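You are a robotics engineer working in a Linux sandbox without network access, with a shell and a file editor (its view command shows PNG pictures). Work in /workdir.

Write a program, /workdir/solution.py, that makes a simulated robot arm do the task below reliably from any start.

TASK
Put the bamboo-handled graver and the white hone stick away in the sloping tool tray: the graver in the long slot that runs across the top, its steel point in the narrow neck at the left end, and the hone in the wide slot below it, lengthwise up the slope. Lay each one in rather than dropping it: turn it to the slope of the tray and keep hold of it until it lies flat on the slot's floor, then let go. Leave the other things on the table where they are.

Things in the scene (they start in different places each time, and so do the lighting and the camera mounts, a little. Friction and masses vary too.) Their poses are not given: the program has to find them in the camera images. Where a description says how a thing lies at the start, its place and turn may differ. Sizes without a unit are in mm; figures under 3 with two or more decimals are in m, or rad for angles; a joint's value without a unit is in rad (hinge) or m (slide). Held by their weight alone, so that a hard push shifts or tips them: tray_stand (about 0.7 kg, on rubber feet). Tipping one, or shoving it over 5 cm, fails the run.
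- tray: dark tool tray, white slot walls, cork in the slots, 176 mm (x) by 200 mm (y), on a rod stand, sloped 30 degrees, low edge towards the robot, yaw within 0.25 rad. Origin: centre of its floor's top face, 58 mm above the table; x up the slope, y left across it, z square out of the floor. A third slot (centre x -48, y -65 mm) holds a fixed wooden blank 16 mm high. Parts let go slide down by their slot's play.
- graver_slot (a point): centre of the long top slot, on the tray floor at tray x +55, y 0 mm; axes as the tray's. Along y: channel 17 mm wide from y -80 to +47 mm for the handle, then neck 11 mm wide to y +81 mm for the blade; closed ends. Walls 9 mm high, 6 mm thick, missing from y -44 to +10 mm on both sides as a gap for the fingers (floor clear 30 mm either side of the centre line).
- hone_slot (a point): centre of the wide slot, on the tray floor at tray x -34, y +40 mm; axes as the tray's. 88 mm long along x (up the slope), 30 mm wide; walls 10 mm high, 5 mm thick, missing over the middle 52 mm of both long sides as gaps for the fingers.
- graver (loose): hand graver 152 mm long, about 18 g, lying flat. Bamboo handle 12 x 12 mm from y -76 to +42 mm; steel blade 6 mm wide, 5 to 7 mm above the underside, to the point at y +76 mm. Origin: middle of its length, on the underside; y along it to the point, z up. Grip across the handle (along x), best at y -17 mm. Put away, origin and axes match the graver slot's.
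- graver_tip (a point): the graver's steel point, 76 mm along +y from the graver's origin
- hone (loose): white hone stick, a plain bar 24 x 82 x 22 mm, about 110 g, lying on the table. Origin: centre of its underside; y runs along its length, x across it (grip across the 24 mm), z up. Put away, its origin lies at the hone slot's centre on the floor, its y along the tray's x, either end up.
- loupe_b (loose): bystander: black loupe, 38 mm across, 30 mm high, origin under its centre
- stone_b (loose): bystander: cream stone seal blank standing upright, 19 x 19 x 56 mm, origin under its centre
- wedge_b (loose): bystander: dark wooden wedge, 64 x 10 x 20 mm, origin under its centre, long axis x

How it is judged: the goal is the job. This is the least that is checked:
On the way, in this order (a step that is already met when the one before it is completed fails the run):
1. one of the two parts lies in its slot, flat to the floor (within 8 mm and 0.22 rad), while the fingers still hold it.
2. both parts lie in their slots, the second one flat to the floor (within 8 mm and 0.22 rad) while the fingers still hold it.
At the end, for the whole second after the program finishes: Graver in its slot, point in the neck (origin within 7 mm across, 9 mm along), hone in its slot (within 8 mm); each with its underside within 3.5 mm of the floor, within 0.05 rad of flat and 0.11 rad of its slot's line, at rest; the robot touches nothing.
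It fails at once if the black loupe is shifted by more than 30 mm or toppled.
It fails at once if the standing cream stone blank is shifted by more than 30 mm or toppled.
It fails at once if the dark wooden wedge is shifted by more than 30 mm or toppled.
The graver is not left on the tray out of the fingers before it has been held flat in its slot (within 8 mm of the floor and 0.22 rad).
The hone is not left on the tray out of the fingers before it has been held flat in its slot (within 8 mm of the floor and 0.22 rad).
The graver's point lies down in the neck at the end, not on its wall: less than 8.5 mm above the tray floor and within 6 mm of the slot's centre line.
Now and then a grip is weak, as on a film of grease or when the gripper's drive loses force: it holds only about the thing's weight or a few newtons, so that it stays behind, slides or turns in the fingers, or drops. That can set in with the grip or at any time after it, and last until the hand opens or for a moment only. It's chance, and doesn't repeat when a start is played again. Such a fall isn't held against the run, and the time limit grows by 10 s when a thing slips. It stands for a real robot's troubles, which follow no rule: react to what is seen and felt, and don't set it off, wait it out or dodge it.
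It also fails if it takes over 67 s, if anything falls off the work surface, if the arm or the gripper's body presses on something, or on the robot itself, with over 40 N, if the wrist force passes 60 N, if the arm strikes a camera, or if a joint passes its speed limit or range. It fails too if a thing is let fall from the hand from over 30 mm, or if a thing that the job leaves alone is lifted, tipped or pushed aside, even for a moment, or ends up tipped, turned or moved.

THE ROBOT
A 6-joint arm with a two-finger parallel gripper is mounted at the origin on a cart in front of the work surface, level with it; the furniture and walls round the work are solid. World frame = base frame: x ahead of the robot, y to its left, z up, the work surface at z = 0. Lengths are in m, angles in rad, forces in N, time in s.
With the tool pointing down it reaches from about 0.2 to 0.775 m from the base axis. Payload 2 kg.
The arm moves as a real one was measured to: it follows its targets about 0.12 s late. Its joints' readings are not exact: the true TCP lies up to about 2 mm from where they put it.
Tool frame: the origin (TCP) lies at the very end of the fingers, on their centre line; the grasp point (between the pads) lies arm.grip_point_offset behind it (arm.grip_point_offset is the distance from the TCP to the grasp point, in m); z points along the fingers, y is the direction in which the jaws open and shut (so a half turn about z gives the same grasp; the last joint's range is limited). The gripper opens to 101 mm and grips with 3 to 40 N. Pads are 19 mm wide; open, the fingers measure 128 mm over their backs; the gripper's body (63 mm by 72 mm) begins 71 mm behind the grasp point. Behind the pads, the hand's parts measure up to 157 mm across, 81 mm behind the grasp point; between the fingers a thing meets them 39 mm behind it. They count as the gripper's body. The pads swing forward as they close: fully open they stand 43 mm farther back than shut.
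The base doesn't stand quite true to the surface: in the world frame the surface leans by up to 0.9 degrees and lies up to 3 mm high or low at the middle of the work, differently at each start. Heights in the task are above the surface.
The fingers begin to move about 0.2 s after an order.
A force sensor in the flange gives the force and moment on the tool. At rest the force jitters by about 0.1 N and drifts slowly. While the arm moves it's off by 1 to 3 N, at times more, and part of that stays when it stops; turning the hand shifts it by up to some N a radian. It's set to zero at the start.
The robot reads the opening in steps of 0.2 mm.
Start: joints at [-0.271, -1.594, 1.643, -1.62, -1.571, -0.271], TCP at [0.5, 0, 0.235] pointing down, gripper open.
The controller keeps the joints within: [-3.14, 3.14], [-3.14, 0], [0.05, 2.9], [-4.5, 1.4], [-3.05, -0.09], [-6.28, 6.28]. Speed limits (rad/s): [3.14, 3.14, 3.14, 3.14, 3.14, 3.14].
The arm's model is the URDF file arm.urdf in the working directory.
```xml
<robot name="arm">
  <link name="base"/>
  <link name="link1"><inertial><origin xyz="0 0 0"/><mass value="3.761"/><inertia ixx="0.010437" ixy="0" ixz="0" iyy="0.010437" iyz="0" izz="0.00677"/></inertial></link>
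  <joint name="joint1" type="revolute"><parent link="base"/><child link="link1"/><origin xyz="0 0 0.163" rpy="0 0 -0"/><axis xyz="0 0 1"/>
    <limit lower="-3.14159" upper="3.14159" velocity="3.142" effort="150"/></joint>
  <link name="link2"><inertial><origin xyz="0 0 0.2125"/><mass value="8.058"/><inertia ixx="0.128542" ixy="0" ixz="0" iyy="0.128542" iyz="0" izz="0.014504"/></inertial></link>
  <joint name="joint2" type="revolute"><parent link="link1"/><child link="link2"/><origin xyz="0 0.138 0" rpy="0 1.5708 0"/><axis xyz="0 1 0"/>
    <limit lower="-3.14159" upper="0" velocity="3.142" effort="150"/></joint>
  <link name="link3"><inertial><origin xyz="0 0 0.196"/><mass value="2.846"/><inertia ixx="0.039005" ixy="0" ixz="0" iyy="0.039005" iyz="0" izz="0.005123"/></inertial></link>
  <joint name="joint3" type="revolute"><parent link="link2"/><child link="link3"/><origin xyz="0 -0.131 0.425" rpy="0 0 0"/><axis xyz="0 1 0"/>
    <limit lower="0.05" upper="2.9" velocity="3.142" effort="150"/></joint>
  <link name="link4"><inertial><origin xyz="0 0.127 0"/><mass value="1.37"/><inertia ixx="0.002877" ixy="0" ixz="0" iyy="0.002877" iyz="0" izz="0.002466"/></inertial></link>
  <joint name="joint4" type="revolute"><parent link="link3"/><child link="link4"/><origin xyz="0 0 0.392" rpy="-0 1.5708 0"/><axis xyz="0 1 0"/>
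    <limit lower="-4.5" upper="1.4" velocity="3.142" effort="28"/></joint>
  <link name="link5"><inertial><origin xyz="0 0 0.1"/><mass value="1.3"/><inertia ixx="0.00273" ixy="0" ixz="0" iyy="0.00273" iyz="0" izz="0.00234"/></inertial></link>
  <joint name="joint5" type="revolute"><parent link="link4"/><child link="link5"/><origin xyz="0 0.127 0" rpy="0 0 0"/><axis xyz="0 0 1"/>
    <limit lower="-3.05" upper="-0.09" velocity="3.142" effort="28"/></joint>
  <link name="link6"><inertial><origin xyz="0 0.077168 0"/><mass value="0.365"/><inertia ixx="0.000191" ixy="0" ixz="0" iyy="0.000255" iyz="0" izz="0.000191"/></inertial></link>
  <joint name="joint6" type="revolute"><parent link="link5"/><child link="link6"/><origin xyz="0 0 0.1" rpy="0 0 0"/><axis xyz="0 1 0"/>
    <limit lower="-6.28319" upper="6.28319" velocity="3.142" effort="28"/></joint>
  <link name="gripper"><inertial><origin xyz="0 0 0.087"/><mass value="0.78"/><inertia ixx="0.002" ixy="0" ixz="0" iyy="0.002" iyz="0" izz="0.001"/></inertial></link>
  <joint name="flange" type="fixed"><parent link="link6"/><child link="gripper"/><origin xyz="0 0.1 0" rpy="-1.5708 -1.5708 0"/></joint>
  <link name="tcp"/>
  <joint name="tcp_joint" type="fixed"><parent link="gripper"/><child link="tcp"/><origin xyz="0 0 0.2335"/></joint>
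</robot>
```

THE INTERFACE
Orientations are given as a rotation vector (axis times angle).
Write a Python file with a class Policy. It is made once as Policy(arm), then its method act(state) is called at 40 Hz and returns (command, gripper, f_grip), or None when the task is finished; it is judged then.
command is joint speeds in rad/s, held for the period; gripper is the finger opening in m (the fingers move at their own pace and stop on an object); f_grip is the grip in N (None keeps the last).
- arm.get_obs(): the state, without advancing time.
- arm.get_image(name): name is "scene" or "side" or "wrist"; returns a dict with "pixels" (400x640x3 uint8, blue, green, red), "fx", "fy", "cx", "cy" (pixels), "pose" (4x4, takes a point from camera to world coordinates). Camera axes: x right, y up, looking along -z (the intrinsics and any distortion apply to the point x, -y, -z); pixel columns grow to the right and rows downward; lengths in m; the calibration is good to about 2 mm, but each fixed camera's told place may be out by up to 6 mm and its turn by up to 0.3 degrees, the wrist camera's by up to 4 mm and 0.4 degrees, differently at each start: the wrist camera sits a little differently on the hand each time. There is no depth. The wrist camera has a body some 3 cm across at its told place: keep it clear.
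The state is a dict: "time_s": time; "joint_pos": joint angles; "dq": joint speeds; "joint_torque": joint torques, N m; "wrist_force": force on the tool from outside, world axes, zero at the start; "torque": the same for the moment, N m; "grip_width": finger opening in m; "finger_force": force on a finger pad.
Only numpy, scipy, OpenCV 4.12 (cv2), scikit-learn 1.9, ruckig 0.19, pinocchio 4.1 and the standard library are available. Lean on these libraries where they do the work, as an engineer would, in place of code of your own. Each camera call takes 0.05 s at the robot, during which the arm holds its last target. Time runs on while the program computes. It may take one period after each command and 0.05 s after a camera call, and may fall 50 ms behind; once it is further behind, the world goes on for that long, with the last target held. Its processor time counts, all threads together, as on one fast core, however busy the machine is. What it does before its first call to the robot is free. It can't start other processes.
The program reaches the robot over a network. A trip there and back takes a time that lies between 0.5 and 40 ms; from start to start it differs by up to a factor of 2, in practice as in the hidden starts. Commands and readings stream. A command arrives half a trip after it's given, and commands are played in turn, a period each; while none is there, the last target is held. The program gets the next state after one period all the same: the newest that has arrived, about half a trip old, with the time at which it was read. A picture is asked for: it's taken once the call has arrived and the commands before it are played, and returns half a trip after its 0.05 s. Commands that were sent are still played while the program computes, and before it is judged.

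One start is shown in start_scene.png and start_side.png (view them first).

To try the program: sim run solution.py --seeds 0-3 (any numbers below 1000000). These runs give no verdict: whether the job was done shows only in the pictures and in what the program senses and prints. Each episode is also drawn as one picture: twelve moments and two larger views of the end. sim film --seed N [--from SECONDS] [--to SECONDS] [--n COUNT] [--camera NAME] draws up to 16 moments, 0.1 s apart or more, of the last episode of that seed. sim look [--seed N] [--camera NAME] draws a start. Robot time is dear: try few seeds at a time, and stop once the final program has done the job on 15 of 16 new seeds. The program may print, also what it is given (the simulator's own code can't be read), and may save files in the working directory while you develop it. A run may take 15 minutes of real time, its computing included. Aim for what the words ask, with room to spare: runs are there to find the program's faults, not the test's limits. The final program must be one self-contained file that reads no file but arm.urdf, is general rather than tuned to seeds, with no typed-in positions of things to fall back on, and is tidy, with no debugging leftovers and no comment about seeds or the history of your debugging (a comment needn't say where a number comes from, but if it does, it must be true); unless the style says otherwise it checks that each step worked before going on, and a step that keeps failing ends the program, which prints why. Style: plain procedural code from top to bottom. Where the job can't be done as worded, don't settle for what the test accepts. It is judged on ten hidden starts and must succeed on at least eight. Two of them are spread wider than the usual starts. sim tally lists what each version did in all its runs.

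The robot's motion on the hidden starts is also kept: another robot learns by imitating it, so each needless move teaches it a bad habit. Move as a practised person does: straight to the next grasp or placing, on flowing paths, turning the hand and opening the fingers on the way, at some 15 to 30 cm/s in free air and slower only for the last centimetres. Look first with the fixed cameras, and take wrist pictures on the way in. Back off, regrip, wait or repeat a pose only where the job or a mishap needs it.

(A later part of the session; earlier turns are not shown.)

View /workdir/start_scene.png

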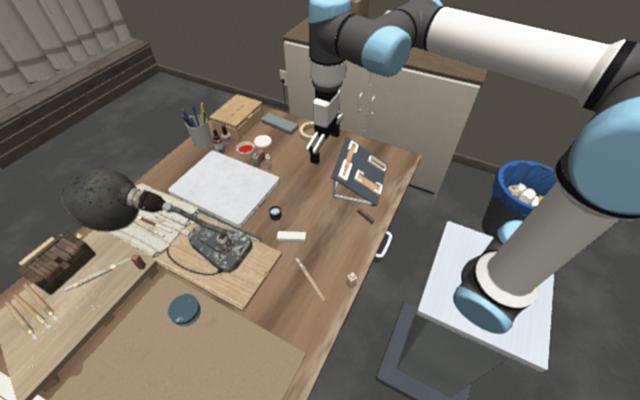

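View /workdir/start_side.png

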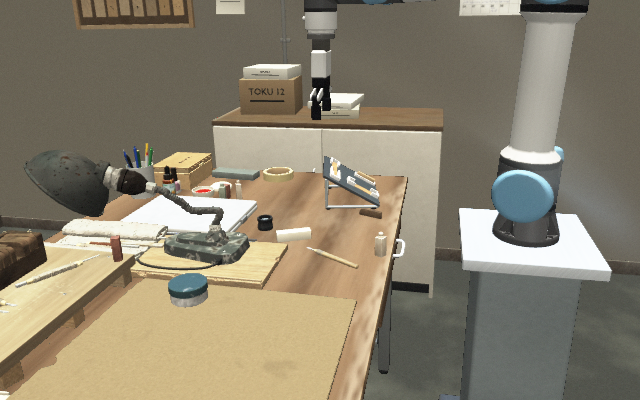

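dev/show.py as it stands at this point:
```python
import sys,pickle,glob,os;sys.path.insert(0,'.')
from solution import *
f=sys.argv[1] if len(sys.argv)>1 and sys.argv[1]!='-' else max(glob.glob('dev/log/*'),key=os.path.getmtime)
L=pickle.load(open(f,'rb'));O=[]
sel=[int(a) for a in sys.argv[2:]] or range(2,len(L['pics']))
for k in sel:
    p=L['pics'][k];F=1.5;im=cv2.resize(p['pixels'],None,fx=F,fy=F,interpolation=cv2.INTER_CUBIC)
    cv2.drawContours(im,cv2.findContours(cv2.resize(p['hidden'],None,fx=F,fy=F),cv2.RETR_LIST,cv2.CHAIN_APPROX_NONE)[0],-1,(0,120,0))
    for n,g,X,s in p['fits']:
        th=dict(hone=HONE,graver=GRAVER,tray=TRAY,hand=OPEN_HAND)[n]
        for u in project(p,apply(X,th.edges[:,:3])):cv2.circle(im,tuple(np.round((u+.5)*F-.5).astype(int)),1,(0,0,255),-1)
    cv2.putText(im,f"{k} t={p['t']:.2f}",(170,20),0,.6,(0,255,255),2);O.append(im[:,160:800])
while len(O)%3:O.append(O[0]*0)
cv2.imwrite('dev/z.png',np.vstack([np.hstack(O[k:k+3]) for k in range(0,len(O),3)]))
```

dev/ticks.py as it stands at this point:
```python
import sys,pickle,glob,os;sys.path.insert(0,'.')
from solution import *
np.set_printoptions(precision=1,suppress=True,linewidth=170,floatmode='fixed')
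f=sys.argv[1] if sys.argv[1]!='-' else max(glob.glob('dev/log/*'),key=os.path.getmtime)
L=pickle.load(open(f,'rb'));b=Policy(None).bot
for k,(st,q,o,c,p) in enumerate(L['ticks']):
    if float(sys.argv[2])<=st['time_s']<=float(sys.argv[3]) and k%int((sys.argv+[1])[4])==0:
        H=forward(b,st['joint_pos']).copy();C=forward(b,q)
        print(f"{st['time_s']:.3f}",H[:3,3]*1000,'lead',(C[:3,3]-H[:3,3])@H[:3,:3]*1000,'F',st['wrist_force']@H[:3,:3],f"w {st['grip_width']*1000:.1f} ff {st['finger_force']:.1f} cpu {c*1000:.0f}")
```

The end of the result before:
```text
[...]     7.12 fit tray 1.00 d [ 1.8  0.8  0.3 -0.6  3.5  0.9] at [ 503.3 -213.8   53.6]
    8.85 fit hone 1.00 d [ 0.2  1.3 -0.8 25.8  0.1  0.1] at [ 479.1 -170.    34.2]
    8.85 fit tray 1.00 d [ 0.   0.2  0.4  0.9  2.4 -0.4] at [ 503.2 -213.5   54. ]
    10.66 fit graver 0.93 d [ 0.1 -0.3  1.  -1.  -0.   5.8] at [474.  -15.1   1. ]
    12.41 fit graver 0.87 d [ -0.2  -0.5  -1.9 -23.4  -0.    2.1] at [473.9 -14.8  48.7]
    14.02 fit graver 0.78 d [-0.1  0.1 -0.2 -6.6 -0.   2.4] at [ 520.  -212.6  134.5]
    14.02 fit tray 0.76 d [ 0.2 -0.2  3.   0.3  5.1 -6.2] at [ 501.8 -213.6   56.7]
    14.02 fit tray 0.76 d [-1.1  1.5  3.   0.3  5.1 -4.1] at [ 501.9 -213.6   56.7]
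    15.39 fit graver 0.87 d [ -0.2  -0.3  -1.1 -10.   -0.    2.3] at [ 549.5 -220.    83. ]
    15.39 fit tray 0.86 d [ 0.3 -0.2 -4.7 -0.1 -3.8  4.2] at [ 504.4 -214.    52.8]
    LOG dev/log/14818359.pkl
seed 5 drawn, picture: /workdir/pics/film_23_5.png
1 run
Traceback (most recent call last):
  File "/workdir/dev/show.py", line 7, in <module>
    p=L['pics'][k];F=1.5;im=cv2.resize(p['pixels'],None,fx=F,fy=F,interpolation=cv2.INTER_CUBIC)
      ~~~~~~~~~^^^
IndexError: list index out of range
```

```bash
cd /workdir; python dev/show.py - 5 6 7 8 9 10 11 12;  python dev/ticks.py - 7.9 9.6;python dev/ticks.py - 11.5 12.0; python dev/ticks.py - 14.7 16.1
```

View /workdir/dev/z.png

View /workdir/pics/film_23_5.png

```text
7.900 [ 472.4 -169.4   48.6] lead [0.2 0.0 6.6] F [-2.6 -0.5  0.9] w 23.0 ff 17.8 cpu 0
7.925 [ 473.1 -169.5   47.3] lead [0.2 0.0 6.0] F [-3.0  0.2  1.3] w 23.0 ff 17.8 cpu 0
7.950 [ 473.8 -169.6   46.2] lead [0.2 0.1 5.3] F [-3.2 -0.3  1.1] w 23.0 ff 17.8 cpu 0
7.975 [ 474.3 -169.6   45.1] lead [0.2 0.1 4.6] F [-2.7 -0.5  0.9] w 23.0 ff 17.8 cpu 0
8.000 [ 474.9 -169.7   44.2] lead [0.2 0.1 3.9] F [-3.0 -0.3  1.5] w 23.0 ff 17.8 cpu 0
8.025 [ 475.3 -169.7   43.3] lead [0.2 0.1 3.1] F [-2.6 -0.8  0.9] w 23.0 ff 17.8 cpu 0
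8.050 [ 475.7 -169.8   42.6] lead [0.2 0.1 2.4] F [-2.7 -0.3  1.3] w 23.0 ff 17.8 cpu 1
8.075 [ 476.1 -169.8   42.0] lead [0.2 0.1 1.7] F [-2.8 -0.1  0.7] w 23.0 ff 17.8 cpu 1
8.100 [ 476.3 -169.8   41.5] lead [0.2 0.1 1.2] F [-3.2 -0.4  0.7] w 23.0 ff 17.8 cpu 0
8.125 [ 476.5 -169.9   41.2] lead [0.2 0.1 0.8] F [-3.2 -0.1  1.1] w 23.0 ff 17.8 cpu 0
8.150 [ 476.7 -169.9   40.9] lead [0.2 0.1 0.6] F [-3.2  0.1  0.5] w 23.0 ff 17.8 cpu 0
8.175 [ 476.8 -169.9   40.8] lead [0.2 0.1 0.5] F [-3.3  0.1  0.4] w 23.0 ff 17.8 cpu 0
8.200 [ 476.9 -169.9   40.7] lead [0.2 0.1 0.4] F [-3.5 -0.2  0.3] w 23.0 ff 17.8 cpu 0
8.225 [ 476.9 -169.9   40.6] lead [0.2 0.1 0.4] F [-3.2 -0.0  0.6] w 23.0 ff 17.8 cpu 0
8.250 [ 477.0 -169.9   40.5] lead [0.2 0.1 0.4] F [-3.3 -0.3  0.2] w 23.0 ff 17.8 cpu 0
8.275 [ 477.0 -169.9   40.4] lead [0.1 0.1 0.4] F [-3.4 -0.3  0.4] w 23.0 ff 17.8 cpu 0
8.300 [ 477.1 -170.0   40.4] lead [0.1 0.1 0.5] F [-3.1 -0.1  0.2] w 23.0 ff 17.8 cpu 0
8.325 [ 477.1 -170.0   40.3] lead [0.1 0.0 0.6] F [-3.3 -0.3  0.1] w 23.0 ff 17.8 cpu 0
8.350 [ 477.2 -170.0   40.2] lead [0.1 0.0 0.6] F [-3.0 -0.1  0.5] w 23.0 ff 17.8 cpu 0
8.375 [ 477.2 -170.0   40.1] lead [0.1 0.0 0.7] F [-3.4  0.3  0.9] w 23.0 ff 17.8 cpu 0
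8.400 [ 477.3 -170.0   40.0] lead [0.1 0.0 0.7] F [-3.2 -0.1  0.7] w 23.0 ff 17.8 cpu 0
8.425 [ 477.4 -170.0   39.9] lead [0.1 0.0 0.8] F [-3.3 -0.1  1.2] w 23.0 ff 17.8 cpu 1
8.450 [ 477.4 -170.0   39.8] lead [0.1 0.0 0.8] F [-3.0 -0.2  0.4] w 23.0 ff 17.8 cpu 0
8.475 [ 477.5 -170.0   39.7] lead [0.1 0.0 0.9] F [-2.9 -0.3  0.3] w 23.0 ff 17.8 cpu 0
8.500 [ 477.6 -170.0   39.5] lead [0.1 0.0 0.9] F [-3.1 -0.3  0.5] w 23.0 ff 17.8 cpu 0
8.525 [ 477.7 -170.0   39.4] lead [0.1 0.0 0.9] F [-3.1 -0.1  0.7] w 23.0 ff 17.8 cpu 1
8.550 [ 477.8 -170.0   39.2] lead [0.1 0.0 0.9] F [-3.0 -0.4  0.5] w 23.0 ff 17.8 cpu 0
8.575 [ 477.8 -170.1   39.1] lead [0.1 0.0 1.0] F [-2.7 -0.4  0.6] w 23.0 ff 17.8 cpu 0
8.600 [ 477.9 -170.1   38.9] lead [0.1 0.0 1.0] F [-3.1 -0.7  0.4] w 23.0 ff 17.8 cpu 0
8.625 [ 478.0 -170.1   38.7] lead [0.1 0.0 1.0] F [-3.2 -0.4  0.7] w 23.0 ff 17.8 cpu 0
8.650 [ 478.1 -170.1   38.6] lead [0.1 0.0 1.0] F [-2.9 -0.4  0.5] w 23.0 ff 17.8 cpu 0
8.675 [ 478.2 -170.1   38.4] lead [0.1 0.0 1.0] F [-2.8 -0.2  0.6] w 23.0 ff 17.8 cpu 0
8.700 [ 478.3 -170.1   38.2] lead [0.1 0.0 1.0] F [-2.6 -0.1  0.8] w 23.0 ff 17.8 cpu 0
8.725 [ 478.4 -170.1   38.1] lead [0.1 0.0 0.9] F [-2.8 -0.1  1.0] w 23.0 ff 17.8 cpu 0
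8.750 [ 478.5 -170.1   37.9] lead [0.1 0.0 0.9] F [-2.6  0.0  0.7] w 23.0 ff 17.8 cpu 0
8.775 [ 478.6 -170.1   37.7] lead [0.1 0.0 0.9] F [-2.7 -0.1  0.6] w 23.0 ff 17.8 cpu 0
8.800 [ 478.7 -170.2   37.6] lead [0.1 0.0 0.8] F [-2.9 -0.2  0.5] w 23.0 ff 17.8 cpu 0
8.825 [ 478.8 -170.2   37.4] lead [0.1 0.0 0.8] F [-3.4 -0.0 -0.4] w 23.0 ff 18.1 cpu 1
8.850 [ 478.8 -170.2   37.3] lead [0.0 0.0 0.0] F [ -6.1  -1.2 -11.7] w 23.0 ff 22.9 cpu 14
8.925 [ 479.2 -170.3   37.2] lead [-0.3 -0.0 -0.2] F [ -5.9  -2.3 -16.2] w 23.0 ff 23.7 cpu 0
8.950 [ 479.2 -170.3   37.3] lead [-0.3 -0.0 -0.2] F [ -5.8  -2.4 -15.2] w 23.0 ff 23.3 cpu 0
8.975 [ 479.2 -170.3   37.3] lead [-0.3 -0.0 -0.2] F [-3.9 -1.1 -7.6] w 23.0 ff 21.3 cpu 0
9.000 [ 479.1 -170.3   37.3] lead [-0.3 -0.0 -0.1] F [-2.5 -0.2 -2.3] w 23.0 ff 19.3 cpu 0
9.025 [ 479.1 -170.3   37.4] lead [-0.2 -0.0 -0.1] F [-2.4  0.0 -0.5] w 23.0 ff 18.2 cpu 0
9.050 [ 479.0 -170.2   37.3] lead [-0.1 -0.0 -0.1] F [-2.9  0.1  0.1] w 23.0 ff 18.0 cpu 0
9.075 [ 478.9 -170.2   37.3] lead [-0.1 -0.0 -0.0] F [-3.0  0.2  0.1] w 23.0 ff 18.0 cpu 0
9.100 [ 478.9 -170.2   37.3] lead [-0.0 -0.0 -0.0] F [-3.2  0.3 -0.1] w 23.0 ff 18.0 cpu 0
9.125 [ 478.8 -170.2   37.3] lead [ 0.0 -0.0 -0.0] F [-2.6 -0.1 -0.4] w 25.0 ff 0.0 cpu 0
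9.150 [ 478.9 -170.2   37.3] lead [ 0.0  0.0 -0.0] F [-2.7 -0.0 -0.7] w 28.0 ff 0.0 cpu 0
9.175 [ 478.9 -170.2   37.3] lead [-0.0 -0.0 -0.0] F [-2.7 -0.4 -0.2] w 31.2 ff 0.0 cpu 0
9.200 [ 478.9 -170.2   37.3] lead [-0.0 -0.0 -0.0] F [-2.5 -0.1 -0.4] w 34.4 ff 0.0 cpu 0
9.225 [ 478.9 -170.2   37.3] lead [-0.0 -0.0 -0.0] F [-2.7 -0.4 -0.3] w 37.4 ff 0.0 cpu 0
9.250 [ 478.8 -170.2   37.3] lead [-0.0 -0.0 -0.2] F [-2.6 -0.2 -0.6] w 40.6 ff 0.0 cpu 0
9.275 [ 478.8 -170.2   37.3] lead [-0.0 -0.0 -0.7] F [-2.5  0.0 -0.5] w 43.4 ff 0.0 cpu 0
9.300 [ 478.8 -170.2   37.3] lead [-0.0 -0.0 -1.6] F [-2.5  0.0 -0.4] w 43.8 ff 0.0 cpu 0
9.325 [ 478.8 -170.2   37.3] lead [ 0.0  0.0 -2.7] F [-2.0 -0.5 -0.2] w 44.0 ff 0.0 cpu 1
9.350 [ 478.7 -170.1   37.5] lead [ 0.1  0.0 -4.1] F [-2.1 -0.3 -0.2] w 44.0 ff 0.0 cpu 0
9.375 [ 478.5 -170.1   37.8] lead [ 0.1  0.0 -5.6] F [-2.4 -0.4  0.3] w 44.0 ff 0.0 cpu 0
9.400 [ 478.2 -170.1   38.3] lead [ 0.1  0.0 -7.1] F [-2.7 -0.3  0.9] w 44.0 ff 0.0 cpu 0
9.425 [ 477.7 -170.0   39.0] lead [ 0.1  0.1 -8.7] F [-3.2 -0.3  0.4] w 44.0 ff 0.0 cpu 0
9.450 [ 477.1 -169.9   40.0] lead [  0.2   0.1 -10.2] F [-3.3 -0.1  0.6] w 44.0 ff 0.0 cpu 0
9.475 [ 476.4 -169.8   41.3] lead [  0.2   0.1 -11.6] F [-3.2  0.5  0.3] w 44.0 ff 0.0 cpu 0
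9.500 [ 475.6 -169.7   42.8] lead [  0.2   0.1 -12.9] F [-2.9  0.8  0.9] w 44.0 ff 0.0 cpu 0
9.525 [ 474.6 -169.6   44.5] lead [  0.2   0.1 -14.1] F [-3.0  0.4  1.1] w 44.0 ff 0.0 cpu 0
9.550 [ 473.5 -169.5   46.5] lead [  0.2   0.1 -15.1] F [-2.9 -0.0  1.1] w 44.0 ff 0.0 cpu 0
9.575 [ 472.3 -169.4   48.7] lead [  0.2   0.0 -16.0] F [-3.1  0.4  0.5] w 44.0 ff 0.0 cpu 0
9.600 [ 471.0 -169.2   51.0] lead [  0.1   0.0 -16.7] F [-1.9  0.9 -0.2] w 44.0 ff 0.0 cpu 0
11.508 [459.0  -7.0   9.8] lead [ 0.1 -0.0  6.1] F [ 1.4 -0.9  0.3] w 28.0 ff 0.0 cpu 0
11.533 [459.0  -7.0   8.4] lead [ 0.1 -0.0  5.2] F [ 1.8 -0.7 -0.3] w 28.0 ff 0.0 cpu 0
11.558 [459.0  -7.0   7.1] lead [ 0.1 -0.0  4.2] F [ 1.5 -1.0  0.0] w 28.0 ff 0.0 cpu 0
11.583 [459.0  -7.0   6.1] lead [ 0.1 -0.0  3.2] F [ 1.8 -1.6  0.2] w 28.0 ff 0.0 cpu 0
11.608 [459.0  -7.0   5.2] lead [ 0.0 -0.0  2.4] F [ 1.9 -1.7 -0.4] w 28.0 ff 0.0 cpu 0
11.633 [459.0  -7.0   4.5] lead [ 0.1 -0.0  1.7] F [ 1.6 -1.6 -0.3] w 28.0 ff 0.0 cpu 0
11.658 [459.0  -7.0   3.9] lead [ 0.1 -0.0  1.1] F [ 1.4 -0.8 -0.4] w 28.0 ff 0.0 cpu 0
11.683 [459.0  -7.0   3.5] lead [ 0.1 -0.0  0.7] F [ 1.8 -0.5 -0.4] w 28.0 ff 0.0 cpu 0
11.708 [459.0  -7.0   3.3] lead [ 0.1 -0.0  0.4] F [ 1.5 -0.7 -0.3] w 28.0 ff 0.0 cpu 0
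11.733 [459.0  -7.0   3.1] lead [ 0.1 -0.0  0.3] F [ 1.7 -0.8 -0.4] w 28.0 ff 0.0 cpu 0
11.758 [459.0  -7.0   3.0] lead [ 0.1 -0.0  0.1] F [ 1.2 -0.5 -0.2] w 28.0 ff 0.0 cpu 0
11.783 [459.0  -7.0   2.9] lead [ 0.1 -0.0  0.1] F [ 1.2 -0.4 -0.1] w 26.0 ff 0.0 cpu 0
11.808 [459.0  -7.0   2.9] lead [ 0.0 -0.0  0.1] F [ 1.3 -0.2  0.2] w 23.0 ff 0.0 cpu 0
11.833 [459.1  -7.0   2.9] lead [ 0.0 -0.0  0.0] F [ 1.2 -0.8 -0.2] w 19.8 ff 0.0 cpu 1
11.858 [459.1  -7.0   2.9] lead [ 0.0 -0.0  0.0] F [ 1.2 -0.4 -0.2] w 16.6 ff 0.0 cpu 0
11.883 [459.1  -7.0   2.9] lead [ 0.0 -0.0  0.0] F [ 1.3 -0.6 -0.6] w 13.4 ff 0.0 cpu 0
11.908 [459.1  -7.0   2.9] lead [-0.0 -0.0 -0.2] F [ -2.2   0.3 -15.3] w 10.6 ff 10.0 cpu 0
11.933 [459.2  -7.1   3.0] lead [-0.2  0.0 -0.8] F [ 0.6 -0.5 -3.9] w 10.2 ff 13.2 cpu 0
11.958 [459.2  -7.1   3.0] lead [-0.2  0.0 -2.0] F [ 1.6 -0.8 -1.7] w 10.2 ff 13.0 cpu 0
11.983 [459.2  -7.0   3.1] lead [-0.1  0.0 -3.7] F [ 1.4 -0.7  0.3] w 10.2 ff 12.9 cpu 0
14.717 [ 538.5 -235.6   98.9] lead [0.0 0.1 8.4] F [-3.7 -4.3 -0.0] w 10.2 ff 13.0 cpu 0
14.742 [ 539.3 -235.6   97.4] lead [-0.0  0.1  7.8] F [-3.3 -4.7 -0.1] w 10.2 ff 13.0 cpu 0
14.767 [ 540.1 -235.7   95.9] lead [-0.0  0.1  7.3] F [-3.9 -4.6 -0.4] w 10.2 ff 13.0 cpu 0
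14.792 [ 540.9 -235.8   94.6] lead [-0.0  0.1  6.6] F [-4.8 -5.0  0.1] w 10.2 ff 13.0 cpu 0
14.817 [ 541.6 -235.9   93.3] lead [-0.0  0.1  6.0] F [-4.8 -4.9 -0.1] w 10.2 ff 13.0 cpu 0
14.842 [ 542.2 -235.9   92.2] lead [-0.0  0.1  5.3] F [-4.3 -4.5 -0.1] w 10.2 ff 13.0 cpu 0
14.867 [ 542.8 -236.0   91.1] lead [-0.0  0.1  4.6] F [-4.3 -4.4 -0.3] w 10.2 ff 13.0 cpu 0
14.892 [ 543.3 -236.1   90.2] lead [-0.0  0.1  3.9] F [-4.6 -4.9 -0.2] w 10.2 ff 13.0 cpu 1
14.917 [ 543.8 -236.1   89.3] lead [-0.0  0.1  3.2] F [-4.1 -4.4  0.3] w 10.2 ff 13.0 cpu 0
14.942 [ 544.1 -236.1   88.6] lead [-0.0  0.1  2.4] F [-4.3 -5.4  0.2] w 10.2 ff 13.0 cpu 0
14.967 [ 544.5 -236.2   88.0] lead [-0.0  0.1  1.7] F [-4.0 -4.7 -0.1] w 10.2 ff 13.0 cpu 0
14.992 [ 544.7 -236.2   87.6] lead [-0.0  0.1  1.2] F [-3.7 -4.7 -0.1] w 10.2 ff 13.0 cpu 0
15.017 [ 544.9 -236.2   87.2] lead [-0.0  0.1  0.9] F [-3.7 -4.6 -0.5] w 10.2 ff 13.0 cpu 0
15.042 [ 545.1 -236.2   87.0] lead [-0.1  0.1  0.6] F [-3.6 -4.9 -0.2] w 10.2 ff 13.0 cpu 0
15.067 [ 545.2 -236.3   86.8] lead [-0.0  0.1  0.5] F [-4.3 -5.2 -0.3] w 10.2 ff 13.0 cpu 0
15.092 [ 545.3 -236.3   86.7] lead [-0.0  0.1  0.4] F [-3.8 -5.1 -0.3] w 10.2 ff 13.0 cpu 0
15.117 [ 545.3 -236.3   86.6] lead [-0.0  0.1  0.4] F [-4.0 -5.4 -0.1] w 10.2 ff 13.0 cpu 0
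15.142 [ 545.4 -236.3   86.5] lead [-0.0  0.1  0.4] F [-4.2 -5.0 -0.2] w 10.2 ff 13.0 cpu 0
15.167 [ 545.4 -236.3   86.4] lead [-0.0  0.1  0.5] F [-4.2 -4.9 -0.3] w 10.2 ff 13.0 cpu 0
15.192 [ 545.5 -236.3   86.4] lead [-0.0  0.1  0.5] F [-4.1 -5.4 -0.7] w 10.2 ff 13.0 cpu 0
15.217 [ 545.5 -236.3   86.3] lead [-0.0  0.0  0.6] F [-4.3 -5.3 -0.5] w 10.2 ff 13.0 cpu 0
15.242 [ 545.6 -236.3   86.2] lead [-0.0  0.0  0.6] F [-4.0 -5.2 -0.7] w 10.2 ff 13.0 cpu 0
15.267 [ 545.6 -236.3   86.1] lead [-0.0  0.0  0.7] F [-4.1 -5.3 -0.2] w 10.2 ff 13.0 cpu 0
15.292 [ 545.7 -236.4   86.0] lead [-0.0  0.0  0.8] F [-4.4 -5.4 -0.4] w 10.2 ff 13.0 cpu 0
15.317 [ 545.8 -236.4   85.9] lead [-0.0  0.0  0.8] F [-4.2 -5.1 -0.5] w 10.2 ff 13.0 cpu 0
15.342 [ 545.8 -236.4   85.8] lead [0.0 0.0 0.9] F [-4.0 -5.0 -0.3] w 10.2 ff 13.0 cpu 0
15.367 [ 545.9 -236.4   85.7] lead [0.0 0.0 0.9] F [-4.2 -5.1 -1.6] w 10.2 ff 13.2 cpu 0
15.392 [ 546.0 -236.4   85.6] lead [ 0.0 -0.0  0.0] F [-3.4 -6.5 -6.5] w 10.2 ff 13.8 cpu 15
15.475 [ 546.4 -236.6   85.6] lead [ 0.1 -0.3 -0.2] F [ -2.3  -6.9 -12.3] w 10.2 ff 14.4 cpu 0
15.500 [ 546.4 -236.6   85.6] lead [ 0.1 -0.4 -0.2] F [ -2.6  -6.6 -11.3] w 10.2 ff 14.3 cpu 1
15.525 [ 546.3 -236.6   85.6] lead [ 0.1 -0.3 -0.1] F [-2.5 -7.7 -9.9] w 10.2 ff 14.1 cpu 0
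15.550 [ 546.2 -236.6   85.7] lead [ 0.1 -0.3 -0.0] F [-3.0 -6.8 -8.5] w 10.2 ff 13.9 cpu 0
15.575 [ 546.2 -236.6   85.7] lead [ 0.1 -0.2  0.0] F [-3.4 -5.7 -5.2] w 10.2 ff 13.6 cpu 0
15.600 [ 546.1 -236.6   85.8] lead [ 0.1 -0.2  0.1] F [-3.6 -5.4 -3.0] w 10.2 ff 13.3 cpu 0
15.625 [ 546.1 -236.6   85.8] lead [ 0.1 -0.2  0.1] F [-4.5 -4.8 -2.7] w 10.2 ff 13.2 cpu 0
15.650 [ 546.1 -236.6   85.8] lead [ 0.1 -0.2  0.1] F [-4.4 -4.6 -1.9] w 10.2 ff 13.2 cpu 0
15.675 [ 546.1 -236.5   85.8] lead [ 0.1 -0.2  0.1] F [-4.4 -4.9 -0.1] w 12.4 ff 0.0 cpu 1
15.700 [ 546.0 -236.5   85.7] lead [ 0.0 -0.1  0.1] F [-4.4 -5.2  0.2] w 15.2 ff 0.1 cpu 0
15.725 [ 546.0 -236.5   85.6] lead [ 0.0 -0.0  0.0] F [-4.2 -4.9 -0.3] w 18.4 ff 0.0 cpu 0
15.750 [ 546.0 -236.4   85.6] lead [ 0.0 -0.0  0.0] F [-4.2 -5.1 -0.4] w 21.6 ff 0.0 cpu 0
15.775 [ 546.0 -236.4   85.6] lead [ 0.0 -0.0  0.0] F [-4.4 -4.8 -0.2] w 24.8 ff 0.0 cpu 0
15.800 [ 546.0 -236.4   85.6] lead [ 0.0 -0.0 -0.2] F [-4.1 -4.7 -0.1] w 27.4 ff 0.0 cpu 1
15.825 [ 546.0 -236.4   85.6] lead [ 0.0 -0.0 -0.7] F [-4.4 -4.7 -0.3] w 27.8 ff 0.0 cpu 0
15.850 [ 546.0 -236.4   85.6] lead [ 0.0 -0.0 -1.6] F [-4.4 -4.6 -0.1] w 28.0 ff 0.0 cpu 0
15.875 [ 545.9 -236.4   85.6] lead [-0.0  0.0 -2.7] F [-4.2 -4.7  0.0] w 28.0 ff 0.0 cpu 0
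15.900 [ 545.8 -236.4   85.8] lead [-0.0  0.1 -4.1] F [-4.7 -5.2  0.2] w 28.0 ff 0.0 cpu 0
15.925 [ 545.6 -236.4   86.1] lead [-0.0  0.1 -5.6] F [-4.2 -5.1 -0.2] w 28.0 ff 0.0 cpu 0
15.950 [ 545.3 -236.3   86.6] lead [-0.0  0.1 -7.2] F [-4.1 -5.4  0.4] w 28.0 ff 0.0 cpu 0
15.975 [ 544.9 -236.2   87.3] lead [-0.1  0.2 -8.7] F [-4.8 -4.7  0.1] w 28.0 ff 0.0 cpu 0
16.000 [ 544.3 -236.2   88.3] lead [ -0.1   0.2 -10.2] F [-4.8 -4.7  0.4] w 28.0 ff 0.0 cpu 0
16.025 [ 543.6 -236.1   89.5] lead [ -0.1   0.2 -11.6] F [-4.4 -4.7  0.8] w 28.0 ff 0.0 cpu 0
16.050 [ 542.8 -236.0   91.0] lead [ -0.1   0.2 -12.9] F [-4.2 -5.0  0.9] w 28.0 ff 0.0 cpu 0
16.075 [ 541.8 -235.9   92.8] lead [ -0.1   0.2 -14.1] F [-4.4 -4.5  0.6] w 28.0 ff 0.0 cpu 0
16.100 [ 540.7 -235.8   94.8] lead [ -0.1   0.2 -15.1] F [-4.3 -4.0 -0.0] w 28.0 ff 0.0 cpu 0
```

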